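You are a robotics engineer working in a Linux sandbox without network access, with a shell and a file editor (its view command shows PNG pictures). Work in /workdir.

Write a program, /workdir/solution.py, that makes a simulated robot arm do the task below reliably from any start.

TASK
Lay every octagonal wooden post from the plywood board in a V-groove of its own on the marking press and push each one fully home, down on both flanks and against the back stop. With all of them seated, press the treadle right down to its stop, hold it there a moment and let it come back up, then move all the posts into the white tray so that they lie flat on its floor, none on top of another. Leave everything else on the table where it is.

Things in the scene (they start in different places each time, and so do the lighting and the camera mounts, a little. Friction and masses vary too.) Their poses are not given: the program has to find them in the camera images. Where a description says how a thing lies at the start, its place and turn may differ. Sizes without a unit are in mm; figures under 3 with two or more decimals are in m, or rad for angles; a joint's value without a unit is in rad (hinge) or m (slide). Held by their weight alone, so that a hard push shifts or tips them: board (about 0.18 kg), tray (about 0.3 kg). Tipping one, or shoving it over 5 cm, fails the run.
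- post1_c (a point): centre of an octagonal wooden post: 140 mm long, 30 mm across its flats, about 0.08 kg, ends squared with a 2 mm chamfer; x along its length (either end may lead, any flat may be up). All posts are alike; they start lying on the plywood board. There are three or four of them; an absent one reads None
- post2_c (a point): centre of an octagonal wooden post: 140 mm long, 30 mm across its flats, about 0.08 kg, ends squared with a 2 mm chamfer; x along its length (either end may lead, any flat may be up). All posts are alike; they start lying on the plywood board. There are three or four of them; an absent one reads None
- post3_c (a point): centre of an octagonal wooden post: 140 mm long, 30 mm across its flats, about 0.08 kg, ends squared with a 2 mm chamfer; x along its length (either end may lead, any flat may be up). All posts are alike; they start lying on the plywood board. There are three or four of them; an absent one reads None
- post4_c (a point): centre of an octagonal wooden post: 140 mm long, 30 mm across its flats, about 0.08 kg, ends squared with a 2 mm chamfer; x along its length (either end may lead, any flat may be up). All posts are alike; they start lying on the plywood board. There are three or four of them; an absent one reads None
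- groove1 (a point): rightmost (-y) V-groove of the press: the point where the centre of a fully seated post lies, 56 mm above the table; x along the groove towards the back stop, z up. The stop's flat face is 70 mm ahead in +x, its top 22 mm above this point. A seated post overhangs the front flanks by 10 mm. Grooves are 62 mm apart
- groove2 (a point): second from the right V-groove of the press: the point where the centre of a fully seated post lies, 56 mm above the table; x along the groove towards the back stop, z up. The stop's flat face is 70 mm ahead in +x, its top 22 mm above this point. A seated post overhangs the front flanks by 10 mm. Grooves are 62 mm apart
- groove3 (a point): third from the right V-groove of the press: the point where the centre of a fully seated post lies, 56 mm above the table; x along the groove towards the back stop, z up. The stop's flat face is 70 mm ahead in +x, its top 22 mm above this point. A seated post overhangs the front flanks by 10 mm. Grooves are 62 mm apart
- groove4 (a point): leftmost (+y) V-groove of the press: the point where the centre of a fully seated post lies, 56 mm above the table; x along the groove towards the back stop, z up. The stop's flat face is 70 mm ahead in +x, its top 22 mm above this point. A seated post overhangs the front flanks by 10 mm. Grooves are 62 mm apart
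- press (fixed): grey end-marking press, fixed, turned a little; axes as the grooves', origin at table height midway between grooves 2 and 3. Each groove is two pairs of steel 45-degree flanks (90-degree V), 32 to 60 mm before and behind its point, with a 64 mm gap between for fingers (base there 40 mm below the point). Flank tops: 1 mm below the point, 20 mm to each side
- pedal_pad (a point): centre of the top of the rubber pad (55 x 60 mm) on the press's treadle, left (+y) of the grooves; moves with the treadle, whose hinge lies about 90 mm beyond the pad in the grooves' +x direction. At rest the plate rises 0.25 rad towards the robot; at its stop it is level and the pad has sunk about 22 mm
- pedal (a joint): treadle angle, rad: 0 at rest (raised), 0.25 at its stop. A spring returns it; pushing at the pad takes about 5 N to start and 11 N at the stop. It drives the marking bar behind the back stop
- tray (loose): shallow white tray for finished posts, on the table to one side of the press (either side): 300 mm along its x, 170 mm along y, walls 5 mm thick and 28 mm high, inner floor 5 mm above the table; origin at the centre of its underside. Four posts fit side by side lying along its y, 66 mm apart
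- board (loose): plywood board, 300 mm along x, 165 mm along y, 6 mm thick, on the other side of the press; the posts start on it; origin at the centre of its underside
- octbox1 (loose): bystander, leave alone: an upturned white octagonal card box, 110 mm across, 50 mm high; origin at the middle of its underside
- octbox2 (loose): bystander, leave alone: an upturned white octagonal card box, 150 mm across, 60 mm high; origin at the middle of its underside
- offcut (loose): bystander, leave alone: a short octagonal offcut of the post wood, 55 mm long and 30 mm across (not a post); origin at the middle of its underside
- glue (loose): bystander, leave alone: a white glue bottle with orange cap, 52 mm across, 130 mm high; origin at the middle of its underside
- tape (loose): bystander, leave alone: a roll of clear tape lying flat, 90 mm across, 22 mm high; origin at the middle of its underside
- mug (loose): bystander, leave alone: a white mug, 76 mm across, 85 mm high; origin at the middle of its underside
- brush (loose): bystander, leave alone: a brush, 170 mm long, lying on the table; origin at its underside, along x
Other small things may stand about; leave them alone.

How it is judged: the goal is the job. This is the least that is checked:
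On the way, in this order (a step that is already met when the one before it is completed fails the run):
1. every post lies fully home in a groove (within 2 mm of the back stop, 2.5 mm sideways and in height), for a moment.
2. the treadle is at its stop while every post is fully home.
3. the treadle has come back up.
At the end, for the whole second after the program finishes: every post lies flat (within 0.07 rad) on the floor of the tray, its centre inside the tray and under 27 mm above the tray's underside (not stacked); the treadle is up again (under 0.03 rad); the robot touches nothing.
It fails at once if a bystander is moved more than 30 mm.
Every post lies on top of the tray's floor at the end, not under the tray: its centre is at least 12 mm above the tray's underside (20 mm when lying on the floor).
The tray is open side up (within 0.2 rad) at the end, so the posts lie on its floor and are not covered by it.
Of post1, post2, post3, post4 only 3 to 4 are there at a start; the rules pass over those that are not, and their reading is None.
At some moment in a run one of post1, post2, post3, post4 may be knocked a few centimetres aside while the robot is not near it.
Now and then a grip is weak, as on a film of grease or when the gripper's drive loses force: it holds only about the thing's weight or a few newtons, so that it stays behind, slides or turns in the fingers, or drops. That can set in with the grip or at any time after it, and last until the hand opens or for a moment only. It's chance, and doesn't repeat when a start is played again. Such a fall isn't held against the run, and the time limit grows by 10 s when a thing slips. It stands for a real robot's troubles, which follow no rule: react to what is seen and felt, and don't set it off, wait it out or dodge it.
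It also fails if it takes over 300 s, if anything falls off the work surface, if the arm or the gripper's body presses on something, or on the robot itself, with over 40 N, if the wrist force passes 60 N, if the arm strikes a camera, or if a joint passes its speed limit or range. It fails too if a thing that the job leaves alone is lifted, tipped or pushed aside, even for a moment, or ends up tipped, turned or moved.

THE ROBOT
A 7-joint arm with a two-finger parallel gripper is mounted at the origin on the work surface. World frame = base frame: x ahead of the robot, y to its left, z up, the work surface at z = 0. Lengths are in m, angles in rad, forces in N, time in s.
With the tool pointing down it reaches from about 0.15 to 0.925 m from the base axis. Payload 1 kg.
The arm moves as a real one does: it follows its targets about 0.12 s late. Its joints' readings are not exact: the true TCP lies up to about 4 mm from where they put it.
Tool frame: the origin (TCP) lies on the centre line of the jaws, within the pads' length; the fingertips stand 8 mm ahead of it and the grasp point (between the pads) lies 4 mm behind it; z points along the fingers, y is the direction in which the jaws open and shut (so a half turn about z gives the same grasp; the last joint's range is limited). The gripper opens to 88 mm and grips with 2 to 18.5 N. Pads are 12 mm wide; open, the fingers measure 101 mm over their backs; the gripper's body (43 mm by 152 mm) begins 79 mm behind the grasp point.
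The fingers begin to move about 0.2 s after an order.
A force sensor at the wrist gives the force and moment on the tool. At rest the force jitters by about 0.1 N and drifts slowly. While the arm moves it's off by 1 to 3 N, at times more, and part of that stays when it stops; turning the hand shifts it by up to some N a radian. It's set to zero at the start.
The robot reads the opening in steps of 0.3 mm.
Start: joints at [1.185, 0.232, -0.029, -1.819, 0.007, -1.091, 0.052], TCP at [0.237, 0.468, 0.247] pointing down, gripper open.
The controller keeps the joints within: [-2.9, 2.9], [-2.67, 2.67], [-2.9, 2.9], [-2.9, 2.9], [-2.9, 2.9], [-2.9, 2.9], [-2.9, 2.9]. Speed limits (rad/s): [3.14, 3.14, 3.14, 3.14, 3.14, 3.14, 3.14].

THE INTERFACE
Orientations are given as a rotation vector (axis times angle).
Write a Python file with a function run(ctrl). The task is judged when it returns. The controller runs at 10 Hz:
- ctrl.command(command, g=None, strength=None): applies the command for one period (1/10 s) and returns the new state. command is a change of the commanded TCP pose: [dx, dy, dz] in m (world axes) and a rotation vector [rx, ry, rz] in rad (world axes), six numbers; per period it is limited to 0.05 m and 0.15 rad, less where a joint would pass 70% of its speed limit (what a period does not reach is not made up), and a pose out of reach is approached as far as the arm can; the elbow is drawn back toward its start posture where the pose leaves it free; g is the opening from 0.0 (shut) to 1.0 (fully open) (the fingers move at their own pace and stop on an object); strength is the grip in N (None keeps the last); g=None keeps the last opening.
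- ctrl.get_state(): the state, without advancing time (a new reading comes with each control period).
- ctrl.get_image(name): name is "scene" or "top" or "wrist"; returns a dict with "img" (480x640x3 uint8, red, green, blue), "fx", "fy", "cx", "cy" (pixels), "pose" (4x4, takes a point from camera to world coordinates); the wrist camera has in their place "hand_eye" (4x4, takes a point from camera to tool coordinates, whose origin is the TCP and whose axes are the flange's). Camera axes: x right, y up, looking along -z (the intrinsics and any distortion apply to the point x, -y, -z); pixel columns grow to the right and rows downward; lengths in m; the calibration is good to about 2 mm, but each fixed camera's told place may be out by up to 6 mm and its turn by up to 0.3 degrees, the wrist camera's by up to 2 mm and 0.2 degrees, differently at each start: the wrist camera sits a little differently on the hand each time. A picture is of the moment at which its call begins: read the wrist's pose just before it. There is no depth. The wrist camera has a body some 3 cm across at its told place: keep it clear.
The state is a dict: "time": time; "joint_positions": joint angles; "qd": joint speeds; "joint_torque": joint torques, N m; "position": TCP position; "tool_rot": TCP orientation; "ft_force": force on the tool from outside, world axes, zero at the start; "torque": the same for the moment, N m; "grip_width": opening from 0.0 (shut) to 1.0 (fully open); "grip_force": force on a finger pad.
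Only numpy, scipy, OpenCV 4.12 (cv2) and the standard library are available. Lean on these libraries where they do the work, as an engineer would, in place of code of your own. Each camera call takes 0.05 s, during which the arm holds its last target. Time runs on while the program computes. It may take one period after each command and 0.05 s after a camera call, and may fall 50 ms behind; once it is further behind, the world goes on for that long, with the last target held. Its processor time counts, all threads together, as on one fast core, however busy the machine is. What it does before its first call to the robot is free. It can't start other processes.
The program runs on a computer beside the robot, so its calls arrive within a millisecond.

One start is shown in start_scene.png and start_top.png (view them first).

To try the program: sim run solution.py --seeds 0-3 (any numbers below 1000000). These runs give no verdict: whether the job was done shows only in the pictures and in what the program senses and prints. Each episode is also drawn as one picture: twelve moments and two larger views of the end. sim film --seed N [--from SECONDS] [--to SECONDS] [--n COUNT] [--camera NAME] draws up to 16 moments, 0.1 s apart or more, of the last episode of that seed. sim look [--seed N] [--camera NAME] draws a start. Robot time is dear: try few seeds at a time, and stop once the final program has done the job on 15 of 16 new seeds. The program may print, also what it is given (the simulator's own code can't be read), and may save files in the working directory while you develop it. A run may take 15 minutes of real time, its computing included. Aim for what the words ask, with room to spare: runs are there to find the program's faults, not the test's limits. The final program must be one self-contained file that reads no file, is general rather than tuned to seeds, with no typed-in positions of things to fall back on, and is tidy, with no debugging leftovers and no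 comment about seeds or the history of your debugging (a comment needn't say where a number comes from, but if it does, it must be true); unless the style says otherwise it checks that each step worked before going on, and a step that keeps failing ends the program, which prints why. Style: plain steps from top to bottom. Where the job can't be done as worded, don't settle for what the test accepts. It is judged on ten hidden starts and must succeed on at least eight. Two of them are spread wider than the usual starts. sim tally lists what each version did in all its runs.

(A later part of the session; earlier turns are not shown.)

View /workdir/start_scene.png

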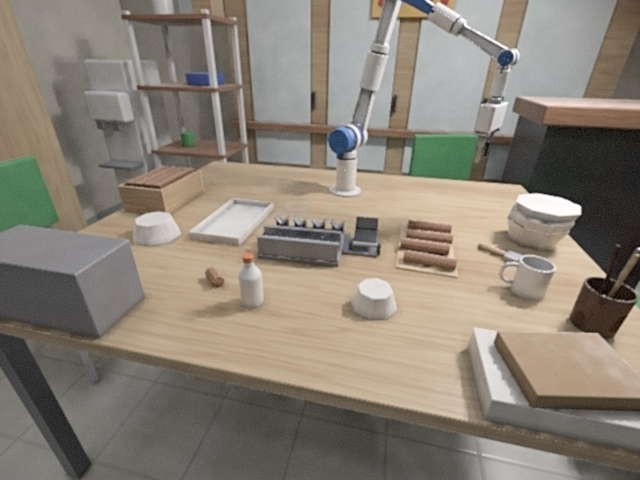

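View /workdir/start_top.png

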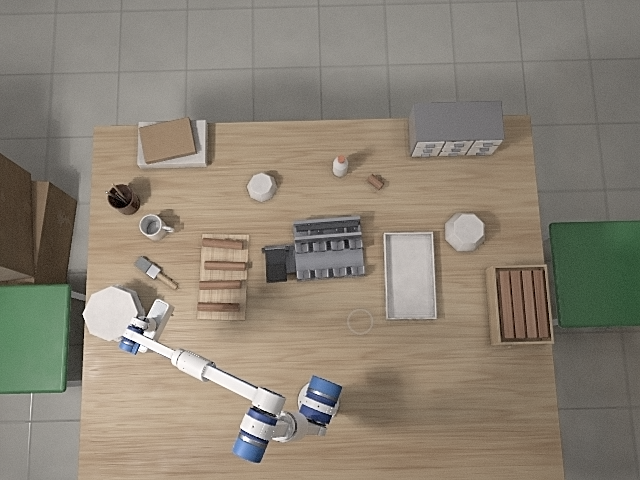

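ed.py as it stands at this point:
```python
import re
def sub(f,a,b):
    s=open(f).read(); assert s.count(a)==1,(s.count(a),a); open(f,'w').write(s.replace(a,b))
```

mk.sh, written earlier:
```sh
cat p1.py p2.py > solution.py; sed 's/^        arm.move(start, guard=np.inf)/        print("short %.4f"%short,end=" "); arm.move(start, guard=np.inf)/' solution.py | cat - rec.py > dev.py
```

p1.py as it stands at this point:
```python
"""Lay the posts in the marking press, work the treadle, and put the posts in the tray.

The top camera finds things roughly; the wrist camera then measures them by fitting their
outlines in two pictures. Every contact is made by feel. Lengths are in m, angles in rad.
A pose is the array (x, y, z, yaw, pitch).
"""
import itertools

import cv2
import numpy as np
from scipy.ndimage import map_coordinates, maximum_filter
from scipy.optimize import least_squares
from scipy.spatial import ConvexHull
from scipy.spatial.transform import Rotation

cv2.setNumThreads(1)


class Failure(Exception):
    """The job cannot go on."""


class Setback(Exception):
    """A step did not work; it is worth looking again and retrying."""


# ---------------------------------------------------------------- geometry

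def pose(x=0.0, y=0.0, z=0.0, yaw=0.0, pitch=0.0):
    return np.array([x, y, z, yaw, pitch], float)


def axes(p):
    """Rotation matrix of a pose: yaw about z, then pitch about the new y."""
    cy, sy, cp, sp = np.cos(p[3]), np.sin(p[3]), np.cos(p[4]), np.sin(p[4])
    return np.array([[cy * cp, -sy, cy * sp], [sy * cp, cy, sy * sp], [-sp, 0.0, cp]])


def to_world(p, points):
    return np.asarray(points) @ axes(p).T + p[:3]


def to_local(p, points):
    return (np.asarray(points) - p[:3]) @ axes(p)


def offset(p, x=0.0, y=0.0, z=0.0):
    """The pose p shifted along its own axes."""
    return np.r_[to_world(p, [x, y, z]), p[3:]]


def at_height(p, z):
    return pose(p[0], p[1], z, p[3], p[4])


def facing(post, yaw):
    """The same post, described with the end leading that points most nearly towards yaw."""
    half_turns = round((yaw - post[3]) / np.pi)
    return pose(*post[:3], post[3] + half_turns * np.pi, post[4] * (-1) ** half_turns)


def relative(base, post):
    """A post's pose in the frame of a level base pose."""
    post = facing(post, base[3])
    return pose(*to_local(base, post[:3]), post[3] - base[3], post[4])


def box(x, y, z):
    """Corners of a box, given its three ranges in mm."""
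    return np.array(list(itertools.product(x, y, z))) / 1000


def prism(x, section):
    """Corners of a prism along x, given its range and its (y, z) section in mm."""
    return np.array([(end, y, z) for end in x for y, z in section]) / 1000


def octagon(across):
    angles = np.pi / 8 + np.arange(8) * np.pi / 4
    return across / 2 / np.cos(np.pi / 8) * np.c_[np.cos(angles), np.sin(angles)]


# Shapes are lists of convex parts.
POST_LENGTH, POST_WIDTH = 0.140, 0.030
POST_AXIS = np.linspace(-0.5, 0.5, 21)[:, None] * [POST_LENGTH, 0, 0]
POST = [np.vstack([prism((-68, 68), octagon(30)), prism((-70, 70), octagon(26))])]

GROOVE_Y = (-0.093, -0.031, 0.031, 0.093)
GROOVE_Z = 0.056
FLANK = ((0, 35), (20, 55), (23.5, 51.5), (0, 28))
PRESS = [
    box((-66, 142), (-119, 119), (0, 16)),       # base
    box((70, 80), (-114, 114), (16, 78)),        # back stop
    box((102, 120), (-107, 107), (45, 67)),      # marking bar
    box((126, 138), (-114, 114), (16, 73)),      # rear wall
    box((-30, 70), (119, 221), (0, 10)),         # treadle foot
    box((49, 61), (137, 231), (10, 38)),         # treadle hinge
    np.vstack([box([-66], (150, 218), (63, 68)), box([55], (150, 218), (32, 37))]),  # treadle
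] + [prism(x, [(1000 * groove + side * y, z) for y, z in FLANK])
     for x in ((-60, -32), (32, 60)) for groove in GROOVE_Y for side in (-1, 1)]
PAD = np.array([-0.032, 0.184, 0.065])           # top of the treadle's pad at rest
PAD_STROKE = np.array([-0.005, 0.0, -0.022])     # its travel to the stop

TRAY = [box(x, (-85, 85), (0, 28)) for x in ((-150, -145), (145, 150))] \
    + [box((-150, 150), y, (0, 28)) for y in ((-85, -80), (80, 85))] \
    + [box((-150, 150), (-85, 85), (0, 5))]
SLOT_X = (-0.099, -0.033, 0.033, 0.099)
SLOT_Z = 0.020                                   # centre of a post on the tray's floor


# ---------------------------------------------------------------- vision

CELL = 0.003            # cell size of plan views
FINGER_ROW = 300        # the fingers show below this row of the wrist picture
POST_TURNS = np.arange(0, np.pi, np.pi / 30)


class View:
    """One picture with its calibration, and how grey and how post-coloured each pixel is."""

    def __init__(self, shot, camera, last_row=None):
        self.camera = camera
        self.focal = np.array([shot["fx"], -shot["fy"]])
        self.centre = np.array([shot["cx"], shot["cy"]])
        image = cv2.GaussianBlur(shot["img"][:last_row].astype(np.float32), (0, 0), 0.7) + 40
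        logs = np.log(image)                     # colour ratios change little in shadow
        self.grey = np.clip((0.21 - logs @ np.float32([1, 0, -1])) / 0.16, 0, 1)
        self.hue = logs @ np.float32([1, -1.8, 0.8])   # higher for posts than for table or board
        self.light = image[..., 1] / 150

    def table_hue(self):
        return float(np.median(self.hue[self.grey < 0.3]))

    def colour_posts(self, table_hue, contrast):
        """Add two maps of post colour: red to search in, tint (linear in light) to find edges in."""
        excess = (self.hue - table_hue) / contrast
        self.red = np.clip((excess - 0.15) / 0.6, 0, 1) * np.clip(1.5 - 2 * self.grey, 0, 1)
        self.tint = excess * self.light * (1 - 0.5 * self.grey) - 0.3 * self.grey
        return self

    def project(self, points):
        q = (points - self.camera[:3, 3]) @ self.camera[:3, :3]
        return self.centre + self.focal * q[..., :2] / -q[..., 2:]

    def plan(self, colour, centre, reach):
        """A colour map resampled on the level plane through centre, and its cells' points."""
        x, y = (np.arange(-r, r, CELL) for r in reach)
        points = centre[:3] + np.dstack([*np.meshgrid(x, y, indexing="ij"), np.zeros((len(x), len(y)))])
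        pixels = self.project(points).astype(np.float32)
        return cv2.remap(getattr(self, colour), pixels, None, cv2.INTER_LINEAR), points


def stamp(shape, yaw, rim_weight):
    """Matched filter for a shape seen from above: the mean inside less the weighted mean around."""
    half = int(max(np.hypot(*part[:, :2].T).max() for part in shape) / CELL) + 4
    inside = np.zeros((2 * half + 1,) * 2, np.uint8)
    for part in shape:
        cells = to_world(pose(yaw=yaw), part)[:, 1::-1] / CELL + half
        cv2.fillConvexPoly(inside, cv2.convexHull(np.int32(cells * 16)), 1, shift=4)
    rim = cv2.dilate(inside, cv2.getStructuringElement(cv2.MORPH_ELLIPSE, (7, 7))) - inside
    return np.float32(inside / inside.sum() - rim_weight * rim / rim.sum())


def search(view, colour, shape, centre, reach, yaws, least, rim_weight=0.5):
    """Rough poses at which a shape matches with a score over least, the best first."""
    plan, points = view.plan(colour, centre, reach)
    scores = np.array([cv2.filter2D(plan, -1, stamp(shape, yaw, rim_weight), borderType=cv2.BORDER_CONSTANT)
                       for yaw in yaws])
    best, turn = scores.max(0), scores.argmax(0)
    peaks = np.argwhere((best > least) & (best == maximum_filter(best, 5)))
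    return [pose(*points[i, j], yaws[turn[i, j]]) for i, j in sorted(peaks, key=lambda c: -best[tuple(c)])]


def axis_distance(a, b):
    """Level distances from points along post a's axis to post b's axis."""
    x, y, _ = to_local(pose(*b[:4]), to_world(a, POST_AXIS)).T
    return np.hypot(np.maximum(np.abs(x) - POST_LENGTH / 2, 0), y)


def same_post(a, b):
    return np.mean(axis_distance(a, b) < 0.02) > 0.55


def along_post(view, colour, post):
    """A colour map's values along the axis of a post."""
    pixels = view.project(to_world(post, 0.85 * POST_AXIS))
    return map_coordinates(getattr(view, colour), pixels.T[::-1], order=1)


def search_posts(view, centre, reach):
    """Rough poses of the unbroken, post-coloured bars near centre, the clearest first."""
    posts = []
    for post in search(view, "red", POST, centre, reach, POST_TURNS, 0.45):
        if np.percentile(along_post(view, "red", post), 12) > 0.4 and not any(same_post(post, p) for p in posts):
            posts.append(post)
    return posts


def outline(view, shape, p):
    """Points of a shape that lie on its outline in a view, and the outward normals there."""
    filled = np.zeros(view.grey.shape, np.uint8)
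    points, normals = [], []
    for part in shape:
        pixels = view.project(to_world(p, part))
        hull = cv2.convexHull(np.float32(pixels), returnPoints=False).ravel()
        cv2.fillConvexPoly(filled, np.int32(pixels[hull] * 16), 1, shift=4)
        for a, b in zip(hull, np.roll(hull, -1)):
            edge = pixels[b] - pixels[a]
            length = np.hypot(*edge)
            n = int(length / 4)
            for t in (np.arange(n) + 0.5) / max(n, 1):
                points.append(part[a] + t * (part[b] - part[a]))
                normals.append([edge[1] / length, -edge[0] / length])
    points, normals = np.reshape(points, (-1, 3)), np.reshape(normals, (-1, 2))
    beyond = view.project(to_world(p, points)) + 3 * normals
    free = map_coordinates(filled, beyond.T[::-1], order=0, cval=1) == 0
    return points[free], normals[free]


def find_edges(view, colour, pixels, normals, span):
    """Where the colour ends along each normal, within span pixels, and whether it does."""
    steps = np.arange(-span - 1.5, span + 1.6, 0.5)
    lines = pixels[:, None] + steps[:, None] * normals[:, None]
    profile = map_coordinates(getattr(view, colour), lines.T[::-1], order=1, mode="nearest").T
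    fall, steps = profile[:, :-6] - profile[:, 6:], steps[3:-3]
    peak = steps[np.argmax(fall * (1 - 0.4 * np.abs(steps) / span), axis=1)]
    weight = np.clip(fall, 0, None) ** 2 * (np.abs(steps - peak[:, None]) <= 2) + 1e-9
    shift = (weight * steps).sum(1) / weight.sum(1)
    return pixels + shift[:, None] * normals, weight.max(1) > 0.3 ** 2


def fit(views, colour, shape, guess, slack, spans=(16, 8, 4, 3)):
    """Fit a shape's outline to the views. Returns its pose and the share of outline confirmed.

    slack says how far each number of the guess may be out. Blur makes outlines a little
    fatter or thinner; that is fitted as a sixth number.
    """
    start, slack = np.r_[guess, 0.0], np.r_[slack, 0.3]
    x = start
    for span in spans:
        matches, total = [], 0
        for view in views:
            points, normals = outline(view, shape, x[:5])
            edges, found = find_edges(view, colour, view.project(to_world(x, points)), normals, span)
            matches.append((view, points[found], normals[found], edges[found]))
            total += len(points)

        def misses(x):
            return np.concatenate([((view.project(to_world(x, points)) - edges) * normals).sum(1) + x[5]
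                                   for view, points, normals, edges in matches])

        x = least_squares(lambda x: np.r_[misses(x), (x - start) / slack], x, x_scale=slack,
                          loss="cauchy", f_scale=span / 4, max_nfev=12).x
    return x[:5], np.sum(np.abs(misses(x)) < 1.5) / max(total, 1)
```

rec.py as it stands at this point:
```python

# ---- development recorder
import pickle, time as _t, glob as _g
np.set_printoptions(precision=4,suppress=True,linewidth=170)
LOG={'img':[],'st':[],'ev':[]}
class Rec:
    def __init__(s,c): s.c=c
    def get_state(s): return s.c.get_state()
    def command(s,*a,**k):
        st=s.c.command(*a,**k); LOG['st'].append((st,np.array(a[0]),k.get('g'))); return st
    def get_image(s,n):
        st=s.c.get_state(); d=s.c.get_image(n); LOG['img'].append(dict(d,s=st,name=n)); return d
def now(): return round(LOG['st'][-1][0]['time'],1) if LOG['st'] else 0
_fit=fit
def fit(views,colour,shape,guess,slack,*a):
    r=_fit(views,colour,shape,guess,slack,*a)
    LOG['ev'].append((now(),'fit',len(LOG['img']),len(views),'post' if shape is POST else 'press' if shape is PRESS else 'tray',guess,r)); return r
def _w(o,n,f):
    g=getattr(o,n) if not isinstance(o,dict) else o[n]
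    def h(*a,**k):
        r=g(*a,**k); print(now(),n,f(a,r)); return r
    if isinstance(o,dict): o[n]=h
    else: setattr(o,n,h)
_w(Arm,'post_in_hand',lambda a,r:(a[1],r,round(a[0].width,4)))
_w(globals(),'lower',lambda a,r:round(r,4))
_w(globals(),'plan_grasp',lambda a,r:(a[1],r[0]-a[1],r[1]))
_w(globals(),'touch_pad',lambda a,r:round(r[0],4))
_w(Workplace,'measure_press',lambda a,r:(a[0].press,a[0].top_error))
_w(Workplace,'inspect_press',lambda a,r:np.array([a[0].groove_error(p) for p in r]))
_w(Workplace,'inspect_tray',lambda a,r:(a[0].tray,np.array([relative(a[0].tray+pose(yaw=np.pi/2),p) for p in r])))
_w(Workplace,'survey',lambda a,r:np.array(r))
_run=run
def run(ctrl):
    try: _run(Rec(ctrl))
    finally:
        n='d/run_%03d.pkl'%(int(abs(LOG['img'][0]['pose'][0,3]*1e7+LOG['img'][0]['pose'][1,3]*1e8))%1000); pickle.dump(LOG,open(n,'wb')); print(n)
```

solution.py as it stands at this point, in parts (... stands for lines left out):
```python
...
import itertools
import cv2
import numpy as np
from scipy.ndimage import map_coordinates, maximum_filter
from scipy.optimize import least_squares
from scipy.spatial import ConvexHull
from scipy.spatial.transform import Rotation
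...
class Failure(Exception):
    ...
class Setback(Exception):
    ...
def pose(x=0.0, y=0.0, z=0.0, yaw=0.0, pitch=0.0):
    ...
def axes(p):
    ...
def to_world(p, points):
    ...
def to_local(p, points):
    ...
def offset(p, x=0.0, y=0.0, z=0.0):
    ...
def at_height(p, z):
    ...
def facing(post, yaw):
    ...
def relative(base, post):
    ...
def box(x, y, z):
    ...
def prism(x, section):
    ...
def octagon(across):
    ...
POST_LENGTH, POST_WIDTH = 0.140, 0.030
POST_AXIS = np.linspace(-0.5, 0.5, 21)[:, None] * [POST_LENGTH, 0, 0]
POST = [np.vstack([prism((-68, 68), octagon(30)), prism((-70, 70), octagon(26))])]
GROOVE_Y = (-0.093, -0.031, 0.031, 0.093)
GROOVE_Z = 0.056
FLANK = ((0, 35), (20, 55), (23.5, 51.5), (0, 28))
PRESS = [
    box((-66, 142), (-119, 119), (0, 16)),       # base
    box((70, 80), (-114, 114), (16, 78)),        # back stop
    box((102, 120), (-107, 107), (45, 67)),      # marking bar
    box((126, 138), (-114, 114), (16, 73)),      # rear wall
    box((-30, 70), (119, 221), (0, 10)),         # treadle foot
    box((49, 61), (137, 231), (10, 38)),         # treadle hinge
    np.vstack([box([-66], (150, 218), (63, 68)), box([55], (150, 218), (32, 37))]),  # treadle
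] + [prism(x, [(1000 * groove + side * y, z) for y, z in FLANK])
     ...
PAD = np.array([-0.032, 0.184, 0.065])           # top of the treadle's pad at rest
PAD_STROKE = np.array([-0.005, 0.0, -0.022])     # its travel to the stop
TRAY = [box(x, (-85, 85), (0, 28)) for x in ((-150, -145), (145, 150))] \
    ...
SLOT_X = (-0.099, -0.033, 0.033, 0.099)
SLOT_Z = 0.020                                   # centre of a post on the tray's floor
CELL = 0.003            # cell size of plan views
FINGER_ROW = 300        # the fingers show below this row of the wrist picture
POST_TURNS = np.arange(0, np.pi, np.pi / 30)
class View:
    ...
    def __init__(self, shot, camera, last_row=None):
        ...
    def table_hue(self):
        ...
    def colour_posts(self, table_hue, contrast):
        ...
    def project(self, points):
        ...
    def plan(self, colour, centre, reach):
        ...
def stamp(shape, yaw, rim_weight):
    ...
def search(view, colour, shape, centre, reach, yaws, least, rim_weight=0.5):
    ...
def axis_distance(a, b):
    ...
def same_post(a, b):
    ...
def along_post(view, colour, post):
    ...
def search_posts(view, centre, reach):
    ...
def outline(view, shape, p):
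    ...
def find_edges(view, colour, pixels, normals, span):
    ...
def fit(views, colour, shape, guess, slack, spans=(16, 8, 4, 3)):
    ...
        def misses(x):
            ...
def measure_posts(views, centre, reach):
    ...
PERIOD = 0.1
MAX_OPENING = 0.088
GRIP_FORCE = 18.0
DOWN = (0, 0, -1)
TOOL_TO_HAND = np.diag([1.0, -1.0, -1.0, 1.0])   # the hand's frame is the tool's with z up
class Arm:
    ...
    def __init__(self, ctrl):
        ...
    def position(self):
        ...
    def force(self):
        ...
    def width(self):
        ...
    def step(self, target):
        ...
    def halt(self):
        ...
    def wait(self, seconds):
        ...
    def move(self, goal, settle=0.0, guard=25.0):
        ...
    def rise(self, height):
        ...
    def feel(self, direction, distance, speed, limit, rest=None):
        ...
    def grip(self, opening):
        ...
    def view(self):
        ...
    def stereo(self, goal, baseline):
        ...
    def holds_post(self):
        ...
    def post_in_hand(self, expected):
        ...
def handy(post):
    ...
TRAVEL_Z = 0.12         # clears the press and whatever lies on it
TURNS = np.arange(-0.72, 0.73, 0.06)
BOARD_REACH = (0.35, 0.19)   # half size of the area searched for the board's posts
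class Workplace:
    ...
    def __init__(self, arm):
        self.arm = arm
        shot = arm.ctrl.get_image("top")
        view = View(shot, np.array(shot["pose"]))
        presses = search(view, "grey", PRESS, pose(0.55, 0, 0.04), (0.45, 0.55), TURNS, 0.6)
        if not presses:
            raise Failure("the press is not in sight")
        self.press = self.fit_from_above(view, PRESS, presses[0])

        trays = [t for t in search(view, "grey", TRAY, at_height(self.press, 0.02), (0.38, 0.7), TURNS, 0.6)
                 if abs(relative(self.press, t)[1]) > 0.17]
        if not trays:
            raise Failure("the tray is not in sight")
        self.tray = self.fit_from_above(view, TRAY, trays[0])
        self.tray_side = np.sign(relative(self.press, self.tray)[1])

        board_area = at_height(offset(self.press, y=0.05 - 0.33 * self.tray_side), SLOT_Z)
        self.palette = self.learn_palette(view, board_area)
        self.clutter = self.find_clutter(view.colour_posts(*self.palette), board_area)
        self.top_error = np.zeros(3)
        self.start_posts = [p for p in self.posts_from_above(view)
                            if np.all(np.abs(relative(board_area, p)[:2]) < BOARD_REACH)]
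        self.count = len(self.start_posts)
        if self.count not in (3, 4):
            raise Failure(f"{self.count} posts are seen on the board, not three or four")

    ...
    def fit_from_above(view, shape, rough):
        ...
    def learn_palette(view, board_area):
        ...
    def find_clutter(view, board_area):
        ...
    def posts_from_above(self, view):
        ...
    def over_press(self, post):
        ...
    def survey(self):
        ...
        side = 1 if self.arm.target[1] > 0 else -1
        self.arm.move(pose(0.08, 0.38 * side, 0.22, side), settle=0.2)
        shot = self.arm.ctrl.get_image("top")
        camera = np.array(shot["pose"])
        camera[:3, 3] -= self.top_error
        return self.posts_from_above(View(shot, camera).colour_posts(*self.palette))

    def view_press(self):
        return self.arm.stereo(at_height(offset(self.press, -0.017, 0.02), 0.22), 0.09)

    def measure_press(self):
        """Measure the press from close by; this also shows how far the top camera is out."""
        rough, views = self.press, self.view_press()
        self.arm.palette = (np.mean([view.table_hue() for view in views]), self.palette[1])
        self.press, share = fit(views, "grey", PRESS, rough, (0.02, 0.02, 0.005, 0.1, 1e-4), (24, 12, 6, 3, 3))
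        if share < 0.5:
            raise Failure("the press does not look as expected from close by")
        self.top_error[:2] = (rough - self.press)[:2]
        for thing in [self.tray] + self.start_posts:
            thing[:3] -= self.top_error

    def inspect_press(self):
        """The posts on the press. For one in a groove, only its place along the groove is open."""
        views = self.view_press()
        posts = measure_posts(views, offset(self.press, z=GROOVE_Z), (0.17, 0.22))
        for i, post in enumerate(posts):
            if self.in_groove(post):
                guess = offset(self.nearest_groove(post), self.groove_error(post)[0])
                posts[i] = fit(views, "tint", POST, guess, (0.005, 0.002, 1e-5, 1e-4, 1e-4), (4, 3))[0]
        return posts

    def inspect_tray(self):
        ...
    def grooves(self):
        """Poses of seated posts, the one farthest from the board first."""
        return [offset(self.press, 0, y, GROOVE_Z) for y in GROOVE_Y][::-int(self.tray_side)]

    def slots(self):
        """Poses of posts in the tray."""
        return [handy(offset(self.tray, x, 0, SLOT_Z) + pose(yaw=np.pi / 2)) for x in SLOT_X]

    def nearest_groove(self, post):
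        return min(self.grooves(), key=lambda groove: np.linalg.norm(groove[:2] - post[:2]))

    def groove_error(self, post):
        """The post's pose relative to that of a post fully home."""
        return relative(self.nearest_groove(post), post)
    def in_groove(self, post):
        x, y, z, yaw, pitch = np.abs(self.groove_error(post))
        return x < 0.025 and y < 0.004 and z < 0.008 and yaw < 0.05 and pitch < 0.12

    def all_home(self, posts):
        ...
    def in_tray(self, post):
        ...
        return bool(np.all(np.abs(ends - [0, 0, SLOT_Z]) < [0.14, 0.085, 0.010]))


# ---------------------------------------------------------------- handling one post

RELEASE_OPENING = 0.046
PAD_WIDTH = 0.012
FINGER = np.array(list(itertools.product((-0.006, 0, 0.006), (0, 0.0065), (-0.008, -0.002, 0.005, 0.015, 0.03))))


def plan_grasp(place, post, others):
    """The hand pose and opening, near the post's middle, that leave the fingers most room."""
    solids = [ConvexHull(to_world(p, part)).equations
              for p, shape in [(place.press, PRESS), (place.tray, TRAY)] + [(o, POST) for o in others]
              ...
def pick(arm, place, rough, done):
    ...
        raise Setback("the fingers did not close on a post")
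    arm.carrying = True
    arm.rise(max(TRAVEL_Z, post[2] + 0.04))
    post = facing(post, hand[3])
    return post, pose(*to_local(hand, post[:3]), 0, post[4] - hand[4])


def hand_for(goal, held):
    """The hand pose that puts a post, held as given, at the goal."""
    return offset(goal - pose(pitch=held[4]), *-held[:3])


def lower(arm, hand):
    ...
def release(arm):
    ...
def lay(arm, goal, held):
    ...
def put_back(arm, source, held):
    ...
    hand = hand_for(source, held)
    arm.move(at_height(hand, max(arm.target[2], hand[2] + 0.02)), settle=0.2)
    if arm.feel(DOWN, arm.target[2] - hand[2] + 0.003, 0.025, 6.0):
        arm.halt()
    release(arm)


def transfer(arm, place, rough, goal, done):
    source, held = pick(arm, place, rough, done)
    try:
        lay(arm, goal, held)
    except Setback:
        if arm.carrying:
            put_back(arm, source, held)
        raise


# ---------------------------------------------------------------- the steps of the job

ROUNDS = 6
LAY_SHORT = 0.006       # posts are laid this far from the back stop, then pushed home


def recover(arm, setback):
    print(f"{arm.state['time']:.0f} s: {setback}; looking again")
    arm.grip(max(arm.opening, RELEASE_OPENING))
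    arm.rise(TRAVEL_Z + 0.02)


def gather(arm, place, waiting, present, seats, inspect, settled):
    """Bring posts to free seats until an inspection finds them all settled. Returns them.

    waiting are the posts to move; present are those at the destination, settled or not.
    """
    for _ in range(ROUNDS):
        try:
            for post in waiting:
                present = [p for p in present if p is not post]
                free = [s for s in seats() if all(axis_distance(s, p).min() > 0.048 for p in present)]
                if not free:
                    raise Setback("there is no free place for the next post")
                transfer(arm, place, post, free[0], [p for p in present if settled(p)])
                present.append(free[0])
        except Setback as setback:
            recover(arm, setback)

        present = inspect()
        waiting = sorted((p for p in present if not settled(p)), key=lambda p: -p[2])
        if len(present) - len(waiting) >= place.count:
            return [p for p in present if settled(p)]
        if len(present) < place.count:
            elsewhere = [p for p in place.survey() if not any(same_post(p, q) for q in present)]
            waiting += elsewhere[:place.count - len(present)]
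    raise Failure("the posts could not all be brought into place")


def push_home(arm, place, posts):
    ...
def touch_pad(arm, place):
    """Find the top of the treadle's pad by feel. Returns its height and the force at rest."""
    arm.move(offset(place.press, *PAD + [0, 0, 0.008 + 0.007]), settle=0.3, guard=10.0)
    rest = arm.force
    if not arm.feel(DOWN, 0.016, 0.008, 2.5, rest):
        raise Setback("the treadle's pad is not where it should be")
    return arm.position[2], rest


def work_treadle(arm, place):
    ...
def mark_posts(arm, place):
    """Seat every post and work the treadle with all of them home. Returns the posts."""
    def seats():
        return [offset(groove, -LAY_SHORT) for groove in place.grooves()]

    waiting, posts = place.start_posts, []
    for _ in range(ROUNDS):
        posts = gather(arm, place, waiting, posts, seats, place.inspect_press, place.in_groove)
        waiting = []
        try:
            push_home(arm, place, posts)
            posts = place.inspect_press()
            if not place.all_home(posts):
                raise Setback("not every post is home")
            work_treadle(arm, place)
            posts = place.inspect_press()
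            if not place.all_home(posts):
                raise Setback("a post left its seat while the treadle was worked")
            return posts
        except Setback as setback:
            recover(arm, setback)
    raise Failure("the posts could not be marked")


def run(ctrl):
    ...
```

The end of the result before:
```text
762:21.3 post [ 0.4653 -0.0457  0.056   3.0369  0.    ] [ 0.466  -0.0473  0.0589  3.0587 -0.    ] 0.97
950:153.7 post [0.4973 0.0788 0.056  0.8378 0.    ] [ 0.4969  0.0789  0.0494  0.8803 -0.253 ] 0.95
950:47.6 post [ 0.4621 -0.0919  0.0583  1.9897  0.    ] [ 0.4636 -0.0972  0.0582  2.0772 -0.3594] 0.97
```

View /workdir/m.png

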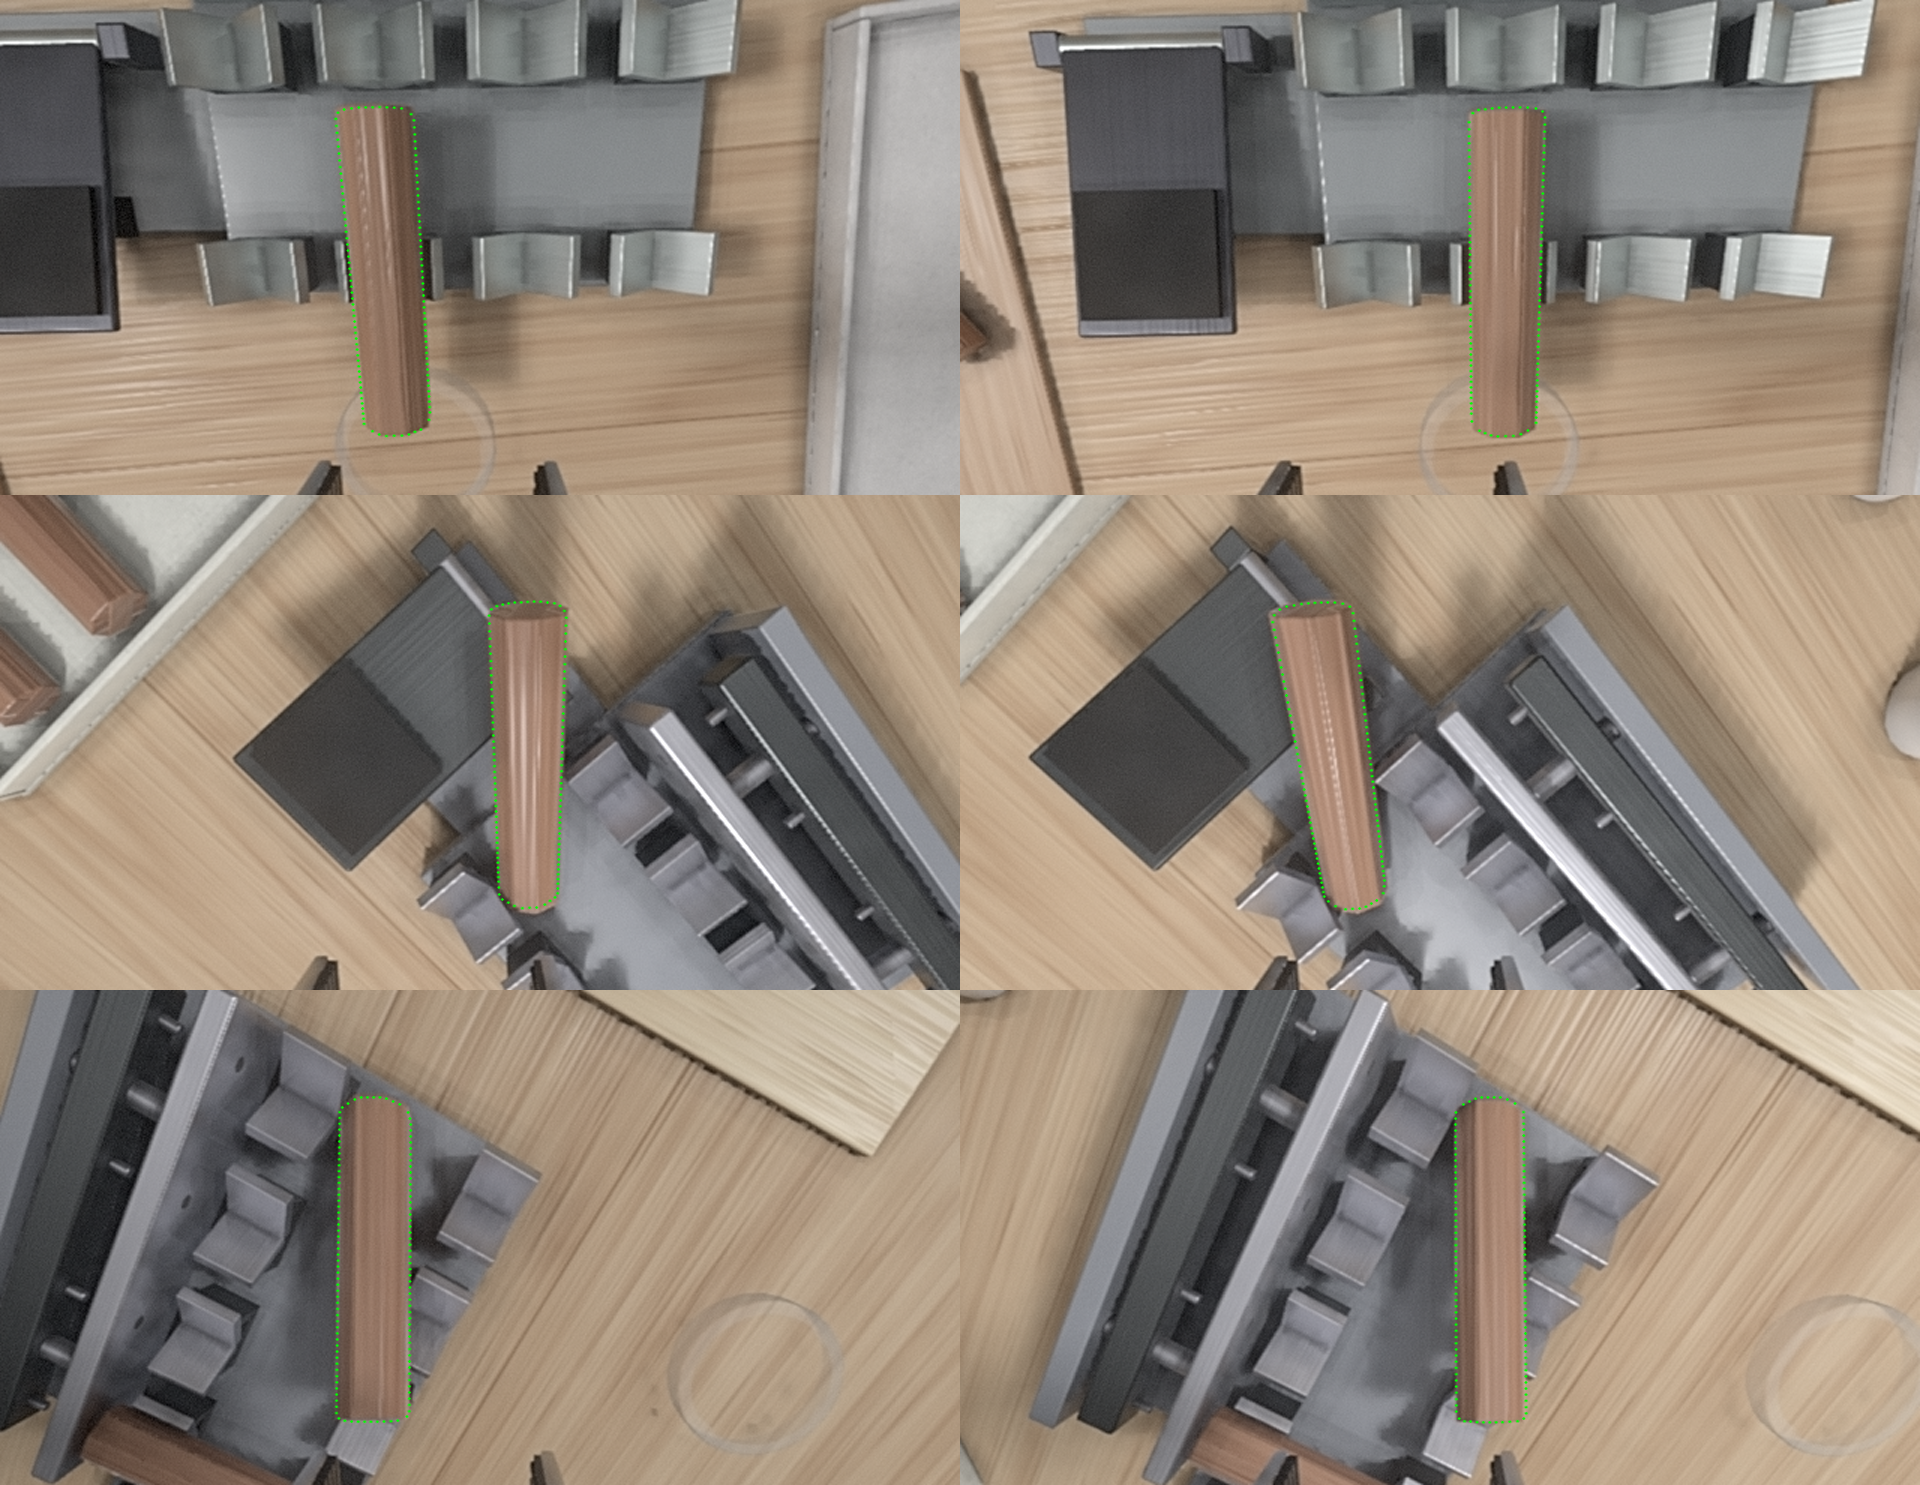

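```bash
cd /workdir; cat > t.py <<'E'
from ed import sub
s=open('p2.py').read()
a=s.index('FINGER = np.array'); b=s.index('def hand_for(')
s=s[:a]+'''FINGER_THICKNESS = 0.0065
FINGERTIP = 0.008       # the tips stand this far below the hand's origin
LEAST_ROOM = 0.001


class Obstacles:
    """The press, the tray and some posts, as things the fingers must keep clear of."""

    def __init__(self, place, posts):
        things = [(place.press, PRESS), (place.tray, TRAY)] + [(post, POST) for post in posts]
        solids = [ConvexHull(to_world(p, part)).equations for p, shape in things for part in shape]
        self.faces = np.vstack(solids)
        self.firsts = np.cumsum([0] + [len(solid) for solid in solids[:-1]])

    def room(self, hand, opening, sides=(-1, 1)):
        """How far the fingers stay from everything as they move between an opening and a post."""
        x, y, z = np.meshgrid(np.array([-0.5, 0, 0.5]) * PAD_WIDTH,
                              np.linspace(POST_WIDTH / 2, opening / 2 + FINGER_THICKNESS, 4),
                              np.arange(-FINGERTIP, 0.06, 0.006))
        stout = z > 0.026                        # the fingers are thicker above their pads
        finger = np.c_[(x * (1 + 0.6 * stout)).ravel(), (y + 0.004 * stout).ravel(), z.ravel()]
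        points = to_world(hand, np.vstack([finger * [1, side, 1] for side in sides]))
        return np.maximum.reduceat(points @ self.faces[:, :3].T + self.faces[:, 3], self.firsts, axis=1).min()


def plan_grasp(post, obstacles, failed):
    """The hand pose, opening and room of the best grasp: roomy, central, and not yet failed."""
    def grasp(along, opening, up):
        hand = offset(post, along, 0, up)
        hand[4] = np.clip(hand[4], -0.5, 0.5)
        room = min(obstacles.room(hand, opening), (opening - POST_WIDTH) / 2, 0.004)
        tries = sum(np.linalg.norm(hand[:3] - point) < 0.007 for point in failed)
        score = room - 0.01 * (room < LEAST_ROOM) - 0.003 * tries + 0.02 * opening - 0.05 * abs(along) - 0.25 * up
        return score, hand, opening, room

    grasps = itertools.starmap(grasp, itertools.product(
        np.linspace(-0.054, 0.054, 13), (0.054, 0.046, 0.040, 0.036), (0, 0.004)))
    return max(grasps, key=lambda g: g[0])[1:]


def shove_clear(arm, post, obstacles):
    """Slide a post away from what it lies against, with one fingertip on its upper slope."""
    post = pose(*post[:4])
    side = min((-1, 1), key=lambda s: obstacles.room(post, 0.046, [s]))
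    arm.opening = POST_WIDTH
    above = offset(post, 0, -side * FINGER_THICKNESS / 2, POST_WIDTH / 2 + FINGERTIP + 0.012)
    arm.move(offset(above, z=0.03))
    arm.move(above, settle=0.2)
    if arm.feel(DOWN, 0.02, 0.012, 2.5):
        arm.halt()
    arm.move(offset(arm.target, z=0.0005), settle=0.2)
    if arm.feel(-side * axes(post)[:, 1], 0.02, 0.02, 10.0):
        arm.halt()
    arm.rise(TRAVEL_Z)


def look_for_post(arm, rough, done):
    """Measure the posts around a rough pose. Returns the one to take and the others."""
    rough = handy(pose(*rough[:4]))
    arm.opening = 0.054
    views = arm.stereo(at_height(offset(rough, -0.045), rough[2] + 0.125), 0.07)
    posts = measure_posts(views, rough, (0.16, 0.16))
    wanted = [p for p in posts if not any(same_post(p, d) and abs(p[2] - d[2]) < 0.015 for d in done)]
    if not wanted:
        raise Setback("no post where one was expected")
    nearest = min(wanted, key=lambda p: np.linalg.norm(p[:2] - rough[:2]))
    on_top = [p for p in wanted if axis_distance(p, nearest).min() < 0.02 and p[2] > nearest[2] + 0.008]
    post = (on_top or [nearest])[0]
    return handy(post), [p for p in posts if p is not post]


def pick(arm, place, rough, done):
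    """Measure the post near a rough pose, grasp it and lift it. Posts in done are left alone.

    Returns the post's pose before the lift and its pose in the hand.
    """
    for may_shove in (True, False):
        post, others = look_for_post(arm, rough, done)
        obstacles = Obstacles(place, others)
        hand, opening, room = plan_grasp(post, obstacles, place.failed_grasps)
        if room >= LEAST_ROOM or not may_shove:
            break
        shove_clear(arm, post, obstacles)
        rough = post

    arm.opening = opening
    arm.move(offset(hand, z=0.06))
    arm.move(offset(hand, z=0.033), settle=0.1)
    if arm.feel(-axes(hand)[:, 2], 0.033, 0.03, 7.0):
        arm.move(offset(hand, z=0.06), guard=np.inf)
        place.failed_grasps.append(hand[:3])
        raise Setback("the fingers are blocked on the way down")
    arm.grip(0.0)
    if not arm.holds_post():
        place.failed_grasps.append(hand[:3])
        raise Setback("the fingers did not close on a post")
    arm.carrying = True
    arm.rise(max(TRAVEL_Z, post[2] + 0.04))
    return post, pose(*to_local(hand, post[:3]), 0, post[4] - hand[4])


'''+s[b:]
a=s.index('def transfer('); b=s.index('# ---------------------------------------------------------------- the steps')
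s=s[:a]+'''def transfer(arm, place, rough, goal, done, others):
    """Move the post near a rough pose to the goal, by way of the board if it needs a new grip."""
    for may_regrip in (True, False):
        source, held = pick(arm, place, rough, done)
        regrip = may_regrip and Obstacles(place, []).room(hand_for(goal, held), RELEASE_OPENING) < 0.003
        rough = place.spare_spot(others) if regrip else goal
        try:
            lay(arm, rough, held)
        except Setback:
            if arm.carrying:
                put_back(arm, source, held)
            raise
        if not regrip:
            return


'''+s[b:]
open('p2.py','w').write(s)
sub('p2.py','''    arm.grip(max(arm.opening, RELEASE_OPENING))
''','''    if arm.opening == 0:
        arm.grip(max(arm.width + 0.008, RELEASE_OPENING))
''')
sub('p2.py','''            for post in waiting:
                present''','''            while waiting:
                post = waiting.pop(0)
                present''')
sub('p2.py','[p for p in present if settled(p)])\n                present.app','[p for p in present if settled(p)], waiting)\n                present.app')
sub('p2.py','''    """
    for _ in range(ROUNDS):
        try:
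            while''','''    """
    waiting = list(waiting)
    for _ in range(ROUNDS):
        try:
            while''')
sub('p2.py','''            waiting += elsewhere[:place.count - len(present)]''','''            waiting += sorted(elsewhere[:place.count - len(present)],
                              key=lambda p: abs(p[1] - seats()[0][1]))''')
sub('p2.py','ROUNDS = 6','ROUNDS = 7')
sub('p2.py','''    def nearest_groove(''','''    def spare_spot(self, posts):
        """The place on the board, of those where the posts first lay, farthest from the given posts."""
        spot = max(self.start_posts, key=lambda s: min((axis_distance(s, p).min() for p in posts), default=0))
        return handy(at_height(spot, self.press[2] + BOARD_Z))

    def nearest_groove(''')
sub('p1.py','''SLOT_Z = 0.020                                   # centre of a post on the tray's floor
''','''SLOT_Z = 0.020                                   # centre of a post on the tray's floor
BOARD_Z = 0.021                                  # centre of a post on the board
''')
sub('p2.py','''        self.arm = arm
''','''        self.arm = arm
        self.failed_grasps = []
''')
sub('p2.py','''    def view_press(self):
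        return self.arm.stereo(at_height(offset(self.press, -0.017, 0.02), 0.22), 0.09)
''','''    def view_press(self, x):
        return self.arm.stereo(at_height(offset(self.press, x, 0.02), 0.22), 0.09)
''')
sub('p2.py','self.press, self.view_press()','self.press, self.view_press(-0.017)')
sub('p2.py','views = self.view_press()','views = self.view_press(-0.06)')
sub('p2.py','x < 0.025 and y','x < 0.055 and y')
sub('p2.py','''PAD + [0, 0, 0.008 + 0.007]''','PAD + [0, 0, FINGERTIP + 0.007]')
sub('rec.py','(a[1],r[0]-a[1],r[1])','(a[0],to_local(a[0],r[0][:3]),r[1],round(r[2],4))')
sub('rec.py',"_w(globals(),'touch_pad'","_w(globals(),'shove_clear',lambda a,r:'')\n_w(globals(),'touch_pad'")
E
python3 t.py; sh mk.sh
cat > t.py <<'E'
from solution import *
import time
np.set_printoptions(precision=4,suppress=True,linewidth=150)
class P: pass
for pr,po,oth in (([0.5133, -0.0807,  0.0039, -0.083 ,  0. ],[ 0.466 , -0.0473,  0.0589, -0.0829,  0.    ],[]),([ 0.4763, -0.0492,  0.0022, -0.0024,  0.    ],[ 0.4969,  0.0788,  0.0495,  0.8798, -0.2521],[]),([ 0.4763, -0.0492,  0.0022, -0.0024,  0.    ],[ 0.4636, -0.0972,  0.0582, -1.0644,  0.3594],[]),([.5,0,0,0,0],[.5,.031,.056,0,0],[[.5,.093,.056,0,0],[.5,-.031,.056,0,0]]),([.5,0,0,0,0],[.5,0,.064,0,0],[[.5,.031,.056,0,0]]),([.5,0,0,0,0],[.5,.4,.021,1.57,0],[[.531,.4,.021,1.57,0]])):
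    P.press=np.array(pr,float);P.tray=pose(.4,-.35); po=np.array(po); t=time.time(); h,o,r=plan_grasp(po,Obstacles(P,np.array(oth)),[]); print(to_local(po,h[:3]),o,r,time.time()-t)
for hx in (0,.009,.018,-.018,-.027,.027): print(hx,Obstacles(P,[]).room(hand_for(offset(P.press,-.006,.031,.056),pose(hx)),RELEASE_OPENING))
for x in SLOT_X: print(Obstacles(P,[]).room(offset(P.tray,x,0,.02)+pose(yaw=1.57),.046))
E
OMP_NUM_THREADS=1 python3 t.py
```

```text
[-0.027 -0.     0.   ] 0.054 0.004 0.12075686454772949
[ 0.045 -0.    -0.   ] 0.046 0.0039007887309083222 0.1201326847076416
[-0.027  0.     0.   ] 0.054 0.004 0.11998152732849121
[0. 0. 0.] 0.054 0.004 0.1479477882385254
[0. 0. 0.] 0.036 -0.008499999999999997 0.07102560997009277
[0. 0. 0.] 0.036 -0.008500009829113142 0.07490277290344238
0 0.020000000000000018
0.009 0.01100000000000001
0.018 0.0020000000000000018
-0.018 0.014000000000000012
-0.027 0.0050000000000000044
0.027 -0.001414213562373097
0.007
0.007
0.007
0.007
```

```bash
cd /workdir; cat > touch.py <<'E'

# ---- development: push one post against its neighbour first; let the second post fall between two grooves
_mark=mark_posts
def mark_posts(arm,place):
    post,others=look_for_post(arm,place.start_posts[0],[])
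    o=min(others,key=lambda p:np.linalg.norm(p[:2]-post[:2])); y=relative(post,o)[1]; side=-np.sign(y)
    arm.opening=POST_WIDTH; above=offset(post,0,-side*.00325,.035); arm.move(offset(above,z=.03)); arm.move(above,settle=.2)
    if arm.feel(DOWN,.02,.012,2.5): arm.halt()
    arm.move(offset(arm.target,z=.0005),settle=.2); print(now(),'SETUP',arm.feel(-side*axes(post)[:,1],abs(y)-.026,.02,10)); arm.rise(.14)
    return _mark(arm,place)
_lay2=lay; _m=[0]
def lay(arm,goal,held):
    _m[0]+=1
    if _m[0]==2:
        d=np.sign(FIRST[0][1]-goal[1]); g=offset(goal,0,d*.028,0.0)
        arm.move(at_height(g,.12)); arm.move(offset(g,z=.027),settle=.3); print(now(),'BETWEEN'); release(arm); return
    if _m[0]==1: FIRST.append(goal)
    _lay2(arm,goal,held)
FIRST=[]
E
cat dev.py touch.py > devtouch.py; mkdrop(){ python3 -c "print(open('dev.py').read()+open('drop.py').read()%'$1')" > devdrop.py; }; mkdrop "{1:.5,3:.35,7:.3,9:.55,11:.8}"; (sim run devdrop.py --seeds 13; sim run devtouch.py --seeds 35) | grep -v -e ' lower '
```

```text
seed 13: ran (152.42 s, 1.88 s of it while the program computed)
  peaks (forces smoothed over 0.04 s; joint_speed as a share of its limit): {'wrist_N': 25.36, 'joint_speed': 0.54}
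  printed:
    3.9 measure_press (array([ 0.5132, -0.0807,  0.0038, -0.0829,  0.    ]), array([ 0.0101, -0.0026,  0.    ]))
    found the press, the tray and 3 posts
    7.2 plan_grasp (array([0.399 , 0.304 , 0.0256, 1.4503, 0.    ]), array([0., 0., 0.]), 0.054, 0.004)
    12.1 DROP 0.5868240888334652
    12 s: the post slipped from the fingers; looking again
    15.1 inspect_press [[-0.0491 -0.0012 -0.      0.      0.    ]]
    17.1 survey [[ 0.4692 -0.0417  0.056   3.0369  0.    ]
     [ 0.5052  0.2793  0.02    0.5236  0.    ]
     [ 0.3282  0.3123  0.02    1.4661  0.    ]]
    21.3 plan_grasp (array([0.5065, 0.275 , 0.023 , 0.4894, 0.    ]), array([0., 0., 0.]), 0.054, 0.004)
    27.1 post_in_hand (array([0., 0., 0., 0., 0.]), array([-0.0015, -0.001 ,  0.    , -0.0012,  0.    ]), 0.0296)
    34.5 plan_grasp (array([0.3317, 0.3079, 0.0252, 1.4969, 0.    ]), array([0., 0., 0.]), 0.054, 0.004)
    39.2 DROP 0.4131759111665348
    40 s: the post slipped from the fingers; looking again
    42.3 inspect_press [[-0.049  -0.0012 -0.     -0.      0.    ]
     [-0.0051 -0.0007 -0.      0.      0.    ]]
    44.4 survey [[ 0.5052 -0.1737  0.056   3.0369  0.    ]
     [ 0.3342  0.0903  0.02    1.3614  0.    ]
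     [ 0.4692 -0.0417  0.056   3.0369  0.    ]]
    48.6 plan_grasp (array([0.341 , 0.088 , 0.0192, 1.3424, 0.    ]), array([0., 0., 0.]), 0.054, 0.004)
    54.3 post_in_hand (array([0., 0., 0., 0., 0.]), array([-0.0023, -0.001 ,  0.    ,  0.002 ,  0.    ]), 0.0296)
    60.6 inspect_press [[-0.0051 -0.0007 -0.      0.      0.    ]
     [-0.0492 -0.0013 -0.     -0.      0.    ]
     [-0.0033 -0.0013 -0.     -0.      0.    ]]
    short -0.0012 short -0.0003 short 0.0006 78.6 inspect_press [[ 0.0004 -0.0013  0.     -0.      0.    ]
     [ 0.0004 -0.0013 -0.     -0.      0.    ]
     [ 0.0003 -0.0007 -0.     -0.      0.    ]]
    82.3 touch_pad 0.0723
    90.5 touch_pad 0.0723
    93.6 inspect_press [[ 0.0003 -0.0013 -0.     -0.      0.    ]
     [ 0.0004 -0.0013  0.      0.      0.    ]
     [ 0.0002 -0.0007 -0.     -0.      0.    ]]
    94 s: treadle worked with every post home
    96.9 inspect_tray (array([ 0.413 , -0.3535,  0.0018,  0.0268, -0.    ]), array([], dtype=float64))
    100.1 plan_grasp (array([ 0.5071, -0.1752,  0.06  , -0.0824,  0.    ]), array([0., 0., 0.]), 0.054, 0.004)
    105.8 post_in_hand (array([0., 0., 0., 0., 0.]), array([-0.0033, -0.001 ,  0.    , -0.0016,  0.    ]), 0.0296)
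    113.2 plan_grasp (array([ 0.5112, -0.1129,  0.0599, -0.0825,  0.    ]), array([0., 0., 0.]), 0.054, 0.004)
    118.9 post_in_hand (array([0., 0., 0., 0., 0.]), array([ 0.0002, -0.0014,  0.    ,  0.0005,  0.    ]), 0.0296)
    126.3 plan_grasp (array([ 0.5158, -0.0508,  0.0598, -0.0784,  0.    ]), array([0., 0., 0.]), 0.054, 0.004)
    130.7 DROP 0.3631685049639586
    131 s: the post slipped from the fingers; looking again
    133.7 inspect_tray (array([ 0.413 , -0.3535,  0.0019,  0.0268, -0.    ]), array([[-0.0012,  0.0995,  0.0205, -0.0047, -0.    ],
           [ 0.0007,  0.0332,  0.0215,  0.001 , -0.    ]]))
    135.4 survey [[ 0.3762 -0.3507  0.02    1.5708  0.    ]
     [ 0.3102 -0.3567  0.02    1.5708  0.    ]
     [ 0.5112 -0.1767  0.056   1.3614  0.    ]]
    138.7 plan_grasp (array([ 0.5124, -0.1776,  0.0357, -1.7352,  0.    ]), array([0.027, 0.   , 0.   ]), 0.054, 0.004)
    143.8 post_in_hand (array([-0.027, -0.   ,  0.   ,  0.   ,  0.   ]), array([-0.0277, -0.0001, -0.0065, -0.0274, -0.0071]), 0.0296)
    150.9 inspect_tray (array([ 0.4129, -0.3535,  0.0021,  0.0261, -0.    ]), array([[-0.0013,  0.0994,  0.0207, -0.0047, -0.    ],
           [ 0.0008,  0.0331,  0.0219,  0.0016, -0.    ],
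           [-0.0014, -0.0315,  0.0236, -0.0247, -0.    ]]))
    151 s: every post lies flat in the tray
    d/run_762.pkl
seed 13 drawn, picture: /workdir/pics/film_11_13.png
1 run
seed 35: ran (174.17 s, 1.77 s of it while the program computed)
  peaks (forces smoothed over 0.04 s; joint_speed as a share of its limit): {'wrist_N': 24.67, 'joint_speed': 0.3}
  printed:
    4.1 measure_press (array([ 0.5554, -0.0992,  0.0011,  0.1244, -0.    ]), array([ 0.0025, -0.0018,  0.    ]))
    found the press, the tray and 3 posts
    11.4 SETUP False
    16.7 plan_grasp (array([ 0.5519, -0.3677,  0.0216, -1.5451,  0.    ]), array([-0.054, -0.   ,  0.   ]), 0.036, np.float64(0.0028))
    21.5 post_in_hand (array([0.054, 0.   , 0.   , 0.   , 0.   ]), array([ 0.0538, -0.0005,  0.    ,  0.005 ,  0.    ]), 0.0296)
    28.1 plan_grasp (array([ 0.5905, -0.3705,  0.0235, -1.5657,  0.    ]), array([0., 0., 0.]), 0.054, 0.004)
    34.9 BETWEEN
    39.3 plan_grasp (array([ 0.5161, -0.3836,  0.0227, -1.444 ,  0.    ]), array([0., 0., 0.]), 0.054, 0.004)
    45.2 post_in_hand (array([0., 0., 0., 0., 0.]), array([-0.0011, -0.0006,  0.    , -0.0007,  0.    ]), 0.0296)
    55 s: something is in the way of the post; looking again
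    58.7 inspect_press [[-0.0079  0.029   0.0112  0.0007  0.    ]]
    60.8 survey [[ 0.5504 -0.0362  0.056   0.1047  0.    ]
     [ 0.4544 -0.3842  0.02    1.6755  0.    ]
     [ 0.5114 -0.3842  0.02    1.6755  0.    ]]
    64.2 plan_grasp (array([ 0.5396, -0.0404,  0.0669,  0.1245,  0.    ]), array([0., 0., 0.]), 0.054, 0.004)
    68.6 post_in_hand (array([0., 0., 0., 0., 0.]), array([-0.0008, -0.0007,  0.    , -0.0004,  0.    ]), 0.0299)
    75.8 plan_grasp (array([ 0.4578, -0.3839,  0.0222, -1.4946,  0.    ]), array([0., 0., 0.]), 0.054, 0.004)
    81.9 post_in_hand (array([0., 0., 0., 0., 0.]), array([-0.0008, -0.0006,  0.    ,  0.0009,  0.    ]), 0.0296)
    89.3 plan_grasp (array([ 0.5162, -0.384 ,  0.0221, -1.4434,  0.    ]), array([0., 0., 0.]), 0.054, 0.004)
    95.3 post_in_hand (array([0., 0., 0., 0., 0.]), array([-0.0013, -0.0006,  0.    , -0.0009,  0.    ]), 0.0296)
    101.8 inspect_press [[-0.0017 -0.0012  0.     -0.      0.    ]
     [-0.003  -0.0012  0.     -0.      0.    ]
     [-0.0038 -0.0016 -0.     -0.      0.    ]]
    short -0.0014 short -0.0006 short 0.0001 114.0 inspect_press [[-0.0003 -0.0012  0.     -0.      0.    ]
     [-0.0005 -0.0012  0.      0.     -0.    ]
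     [-0.0006 -0.0016 -0.     -0.      0.    ]]
    117.3 touch_pad 0.0728
    125.2 touch_pad 0.0728
    128.3 inspect_press [[-0.0008 -0.0012  0.     -0.     -0.    ]
     [-0.0005 -0.0011  0.     -0.      0.    ]
     [-0.0007 -0.0016 -0.     -0.     -0.    ]]
    128 s: treadle worked with every post home
    131.5 inspect_tray (array([ 0.5124,  0.284 ,  0.0002, -0.0497,  0.    ]), array([], dtype=float64))
    134.6 plan_grasp (array([ 0.5426, -0.0081,  0.058 ,  0.1232,  0.    ]), array([0., 0., 0.]), 0.054, 0.004)
    140.2 post_in_hand (array([0., 0., 0., 0., 0.]), array([-0.0021, -0.0002,  0.    ,  0.0029,  0.    ]), 0.0296)
    147.5 plan_grasp (array([ 0.5511, -0.0699,  0.0575,  0.1261,  0.    ]), array([0., 0., 0.]), 0.054, 0.004)
    153.1 post_in_hand (array([0., 0., 0., 0., 0.]), array([-0.002 , -0.0003,  0.    ,  0.0027,  0.    ]), 0.0296)
    160.5 plan_grasp (array([ 0.5596, -0.1316,  0.0575,  0.125 ,  0.    ]), array([0., 0., 0.]), 0.054, 0.004)
    166.2 post_in_hand (array([0., 0., 0., 0., 0.]), array([-0.0027, -0.0002,  0.    ,  0.0024,  0.    ]), 0.0296)
    172.7 inspect_tray (array([ 0.5125,  0.2841,  0.    , -0.0498,  0.    ]), array([[ 0.0043,  0.0991,  0.0197,  0.0008, -0.    ],
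           [ 0.0027,  0.0319,  0.0234, -0.0002,  0.    ],
           [ 0.0033, -0.0339,  0.0214, -0.0006,  0.    ]]))
    173 s: every post lies flat in the tray
    d/run_516.pkl
seed 35 drawn, picture: /workdir/pics/film_12_35.png
1 run
```

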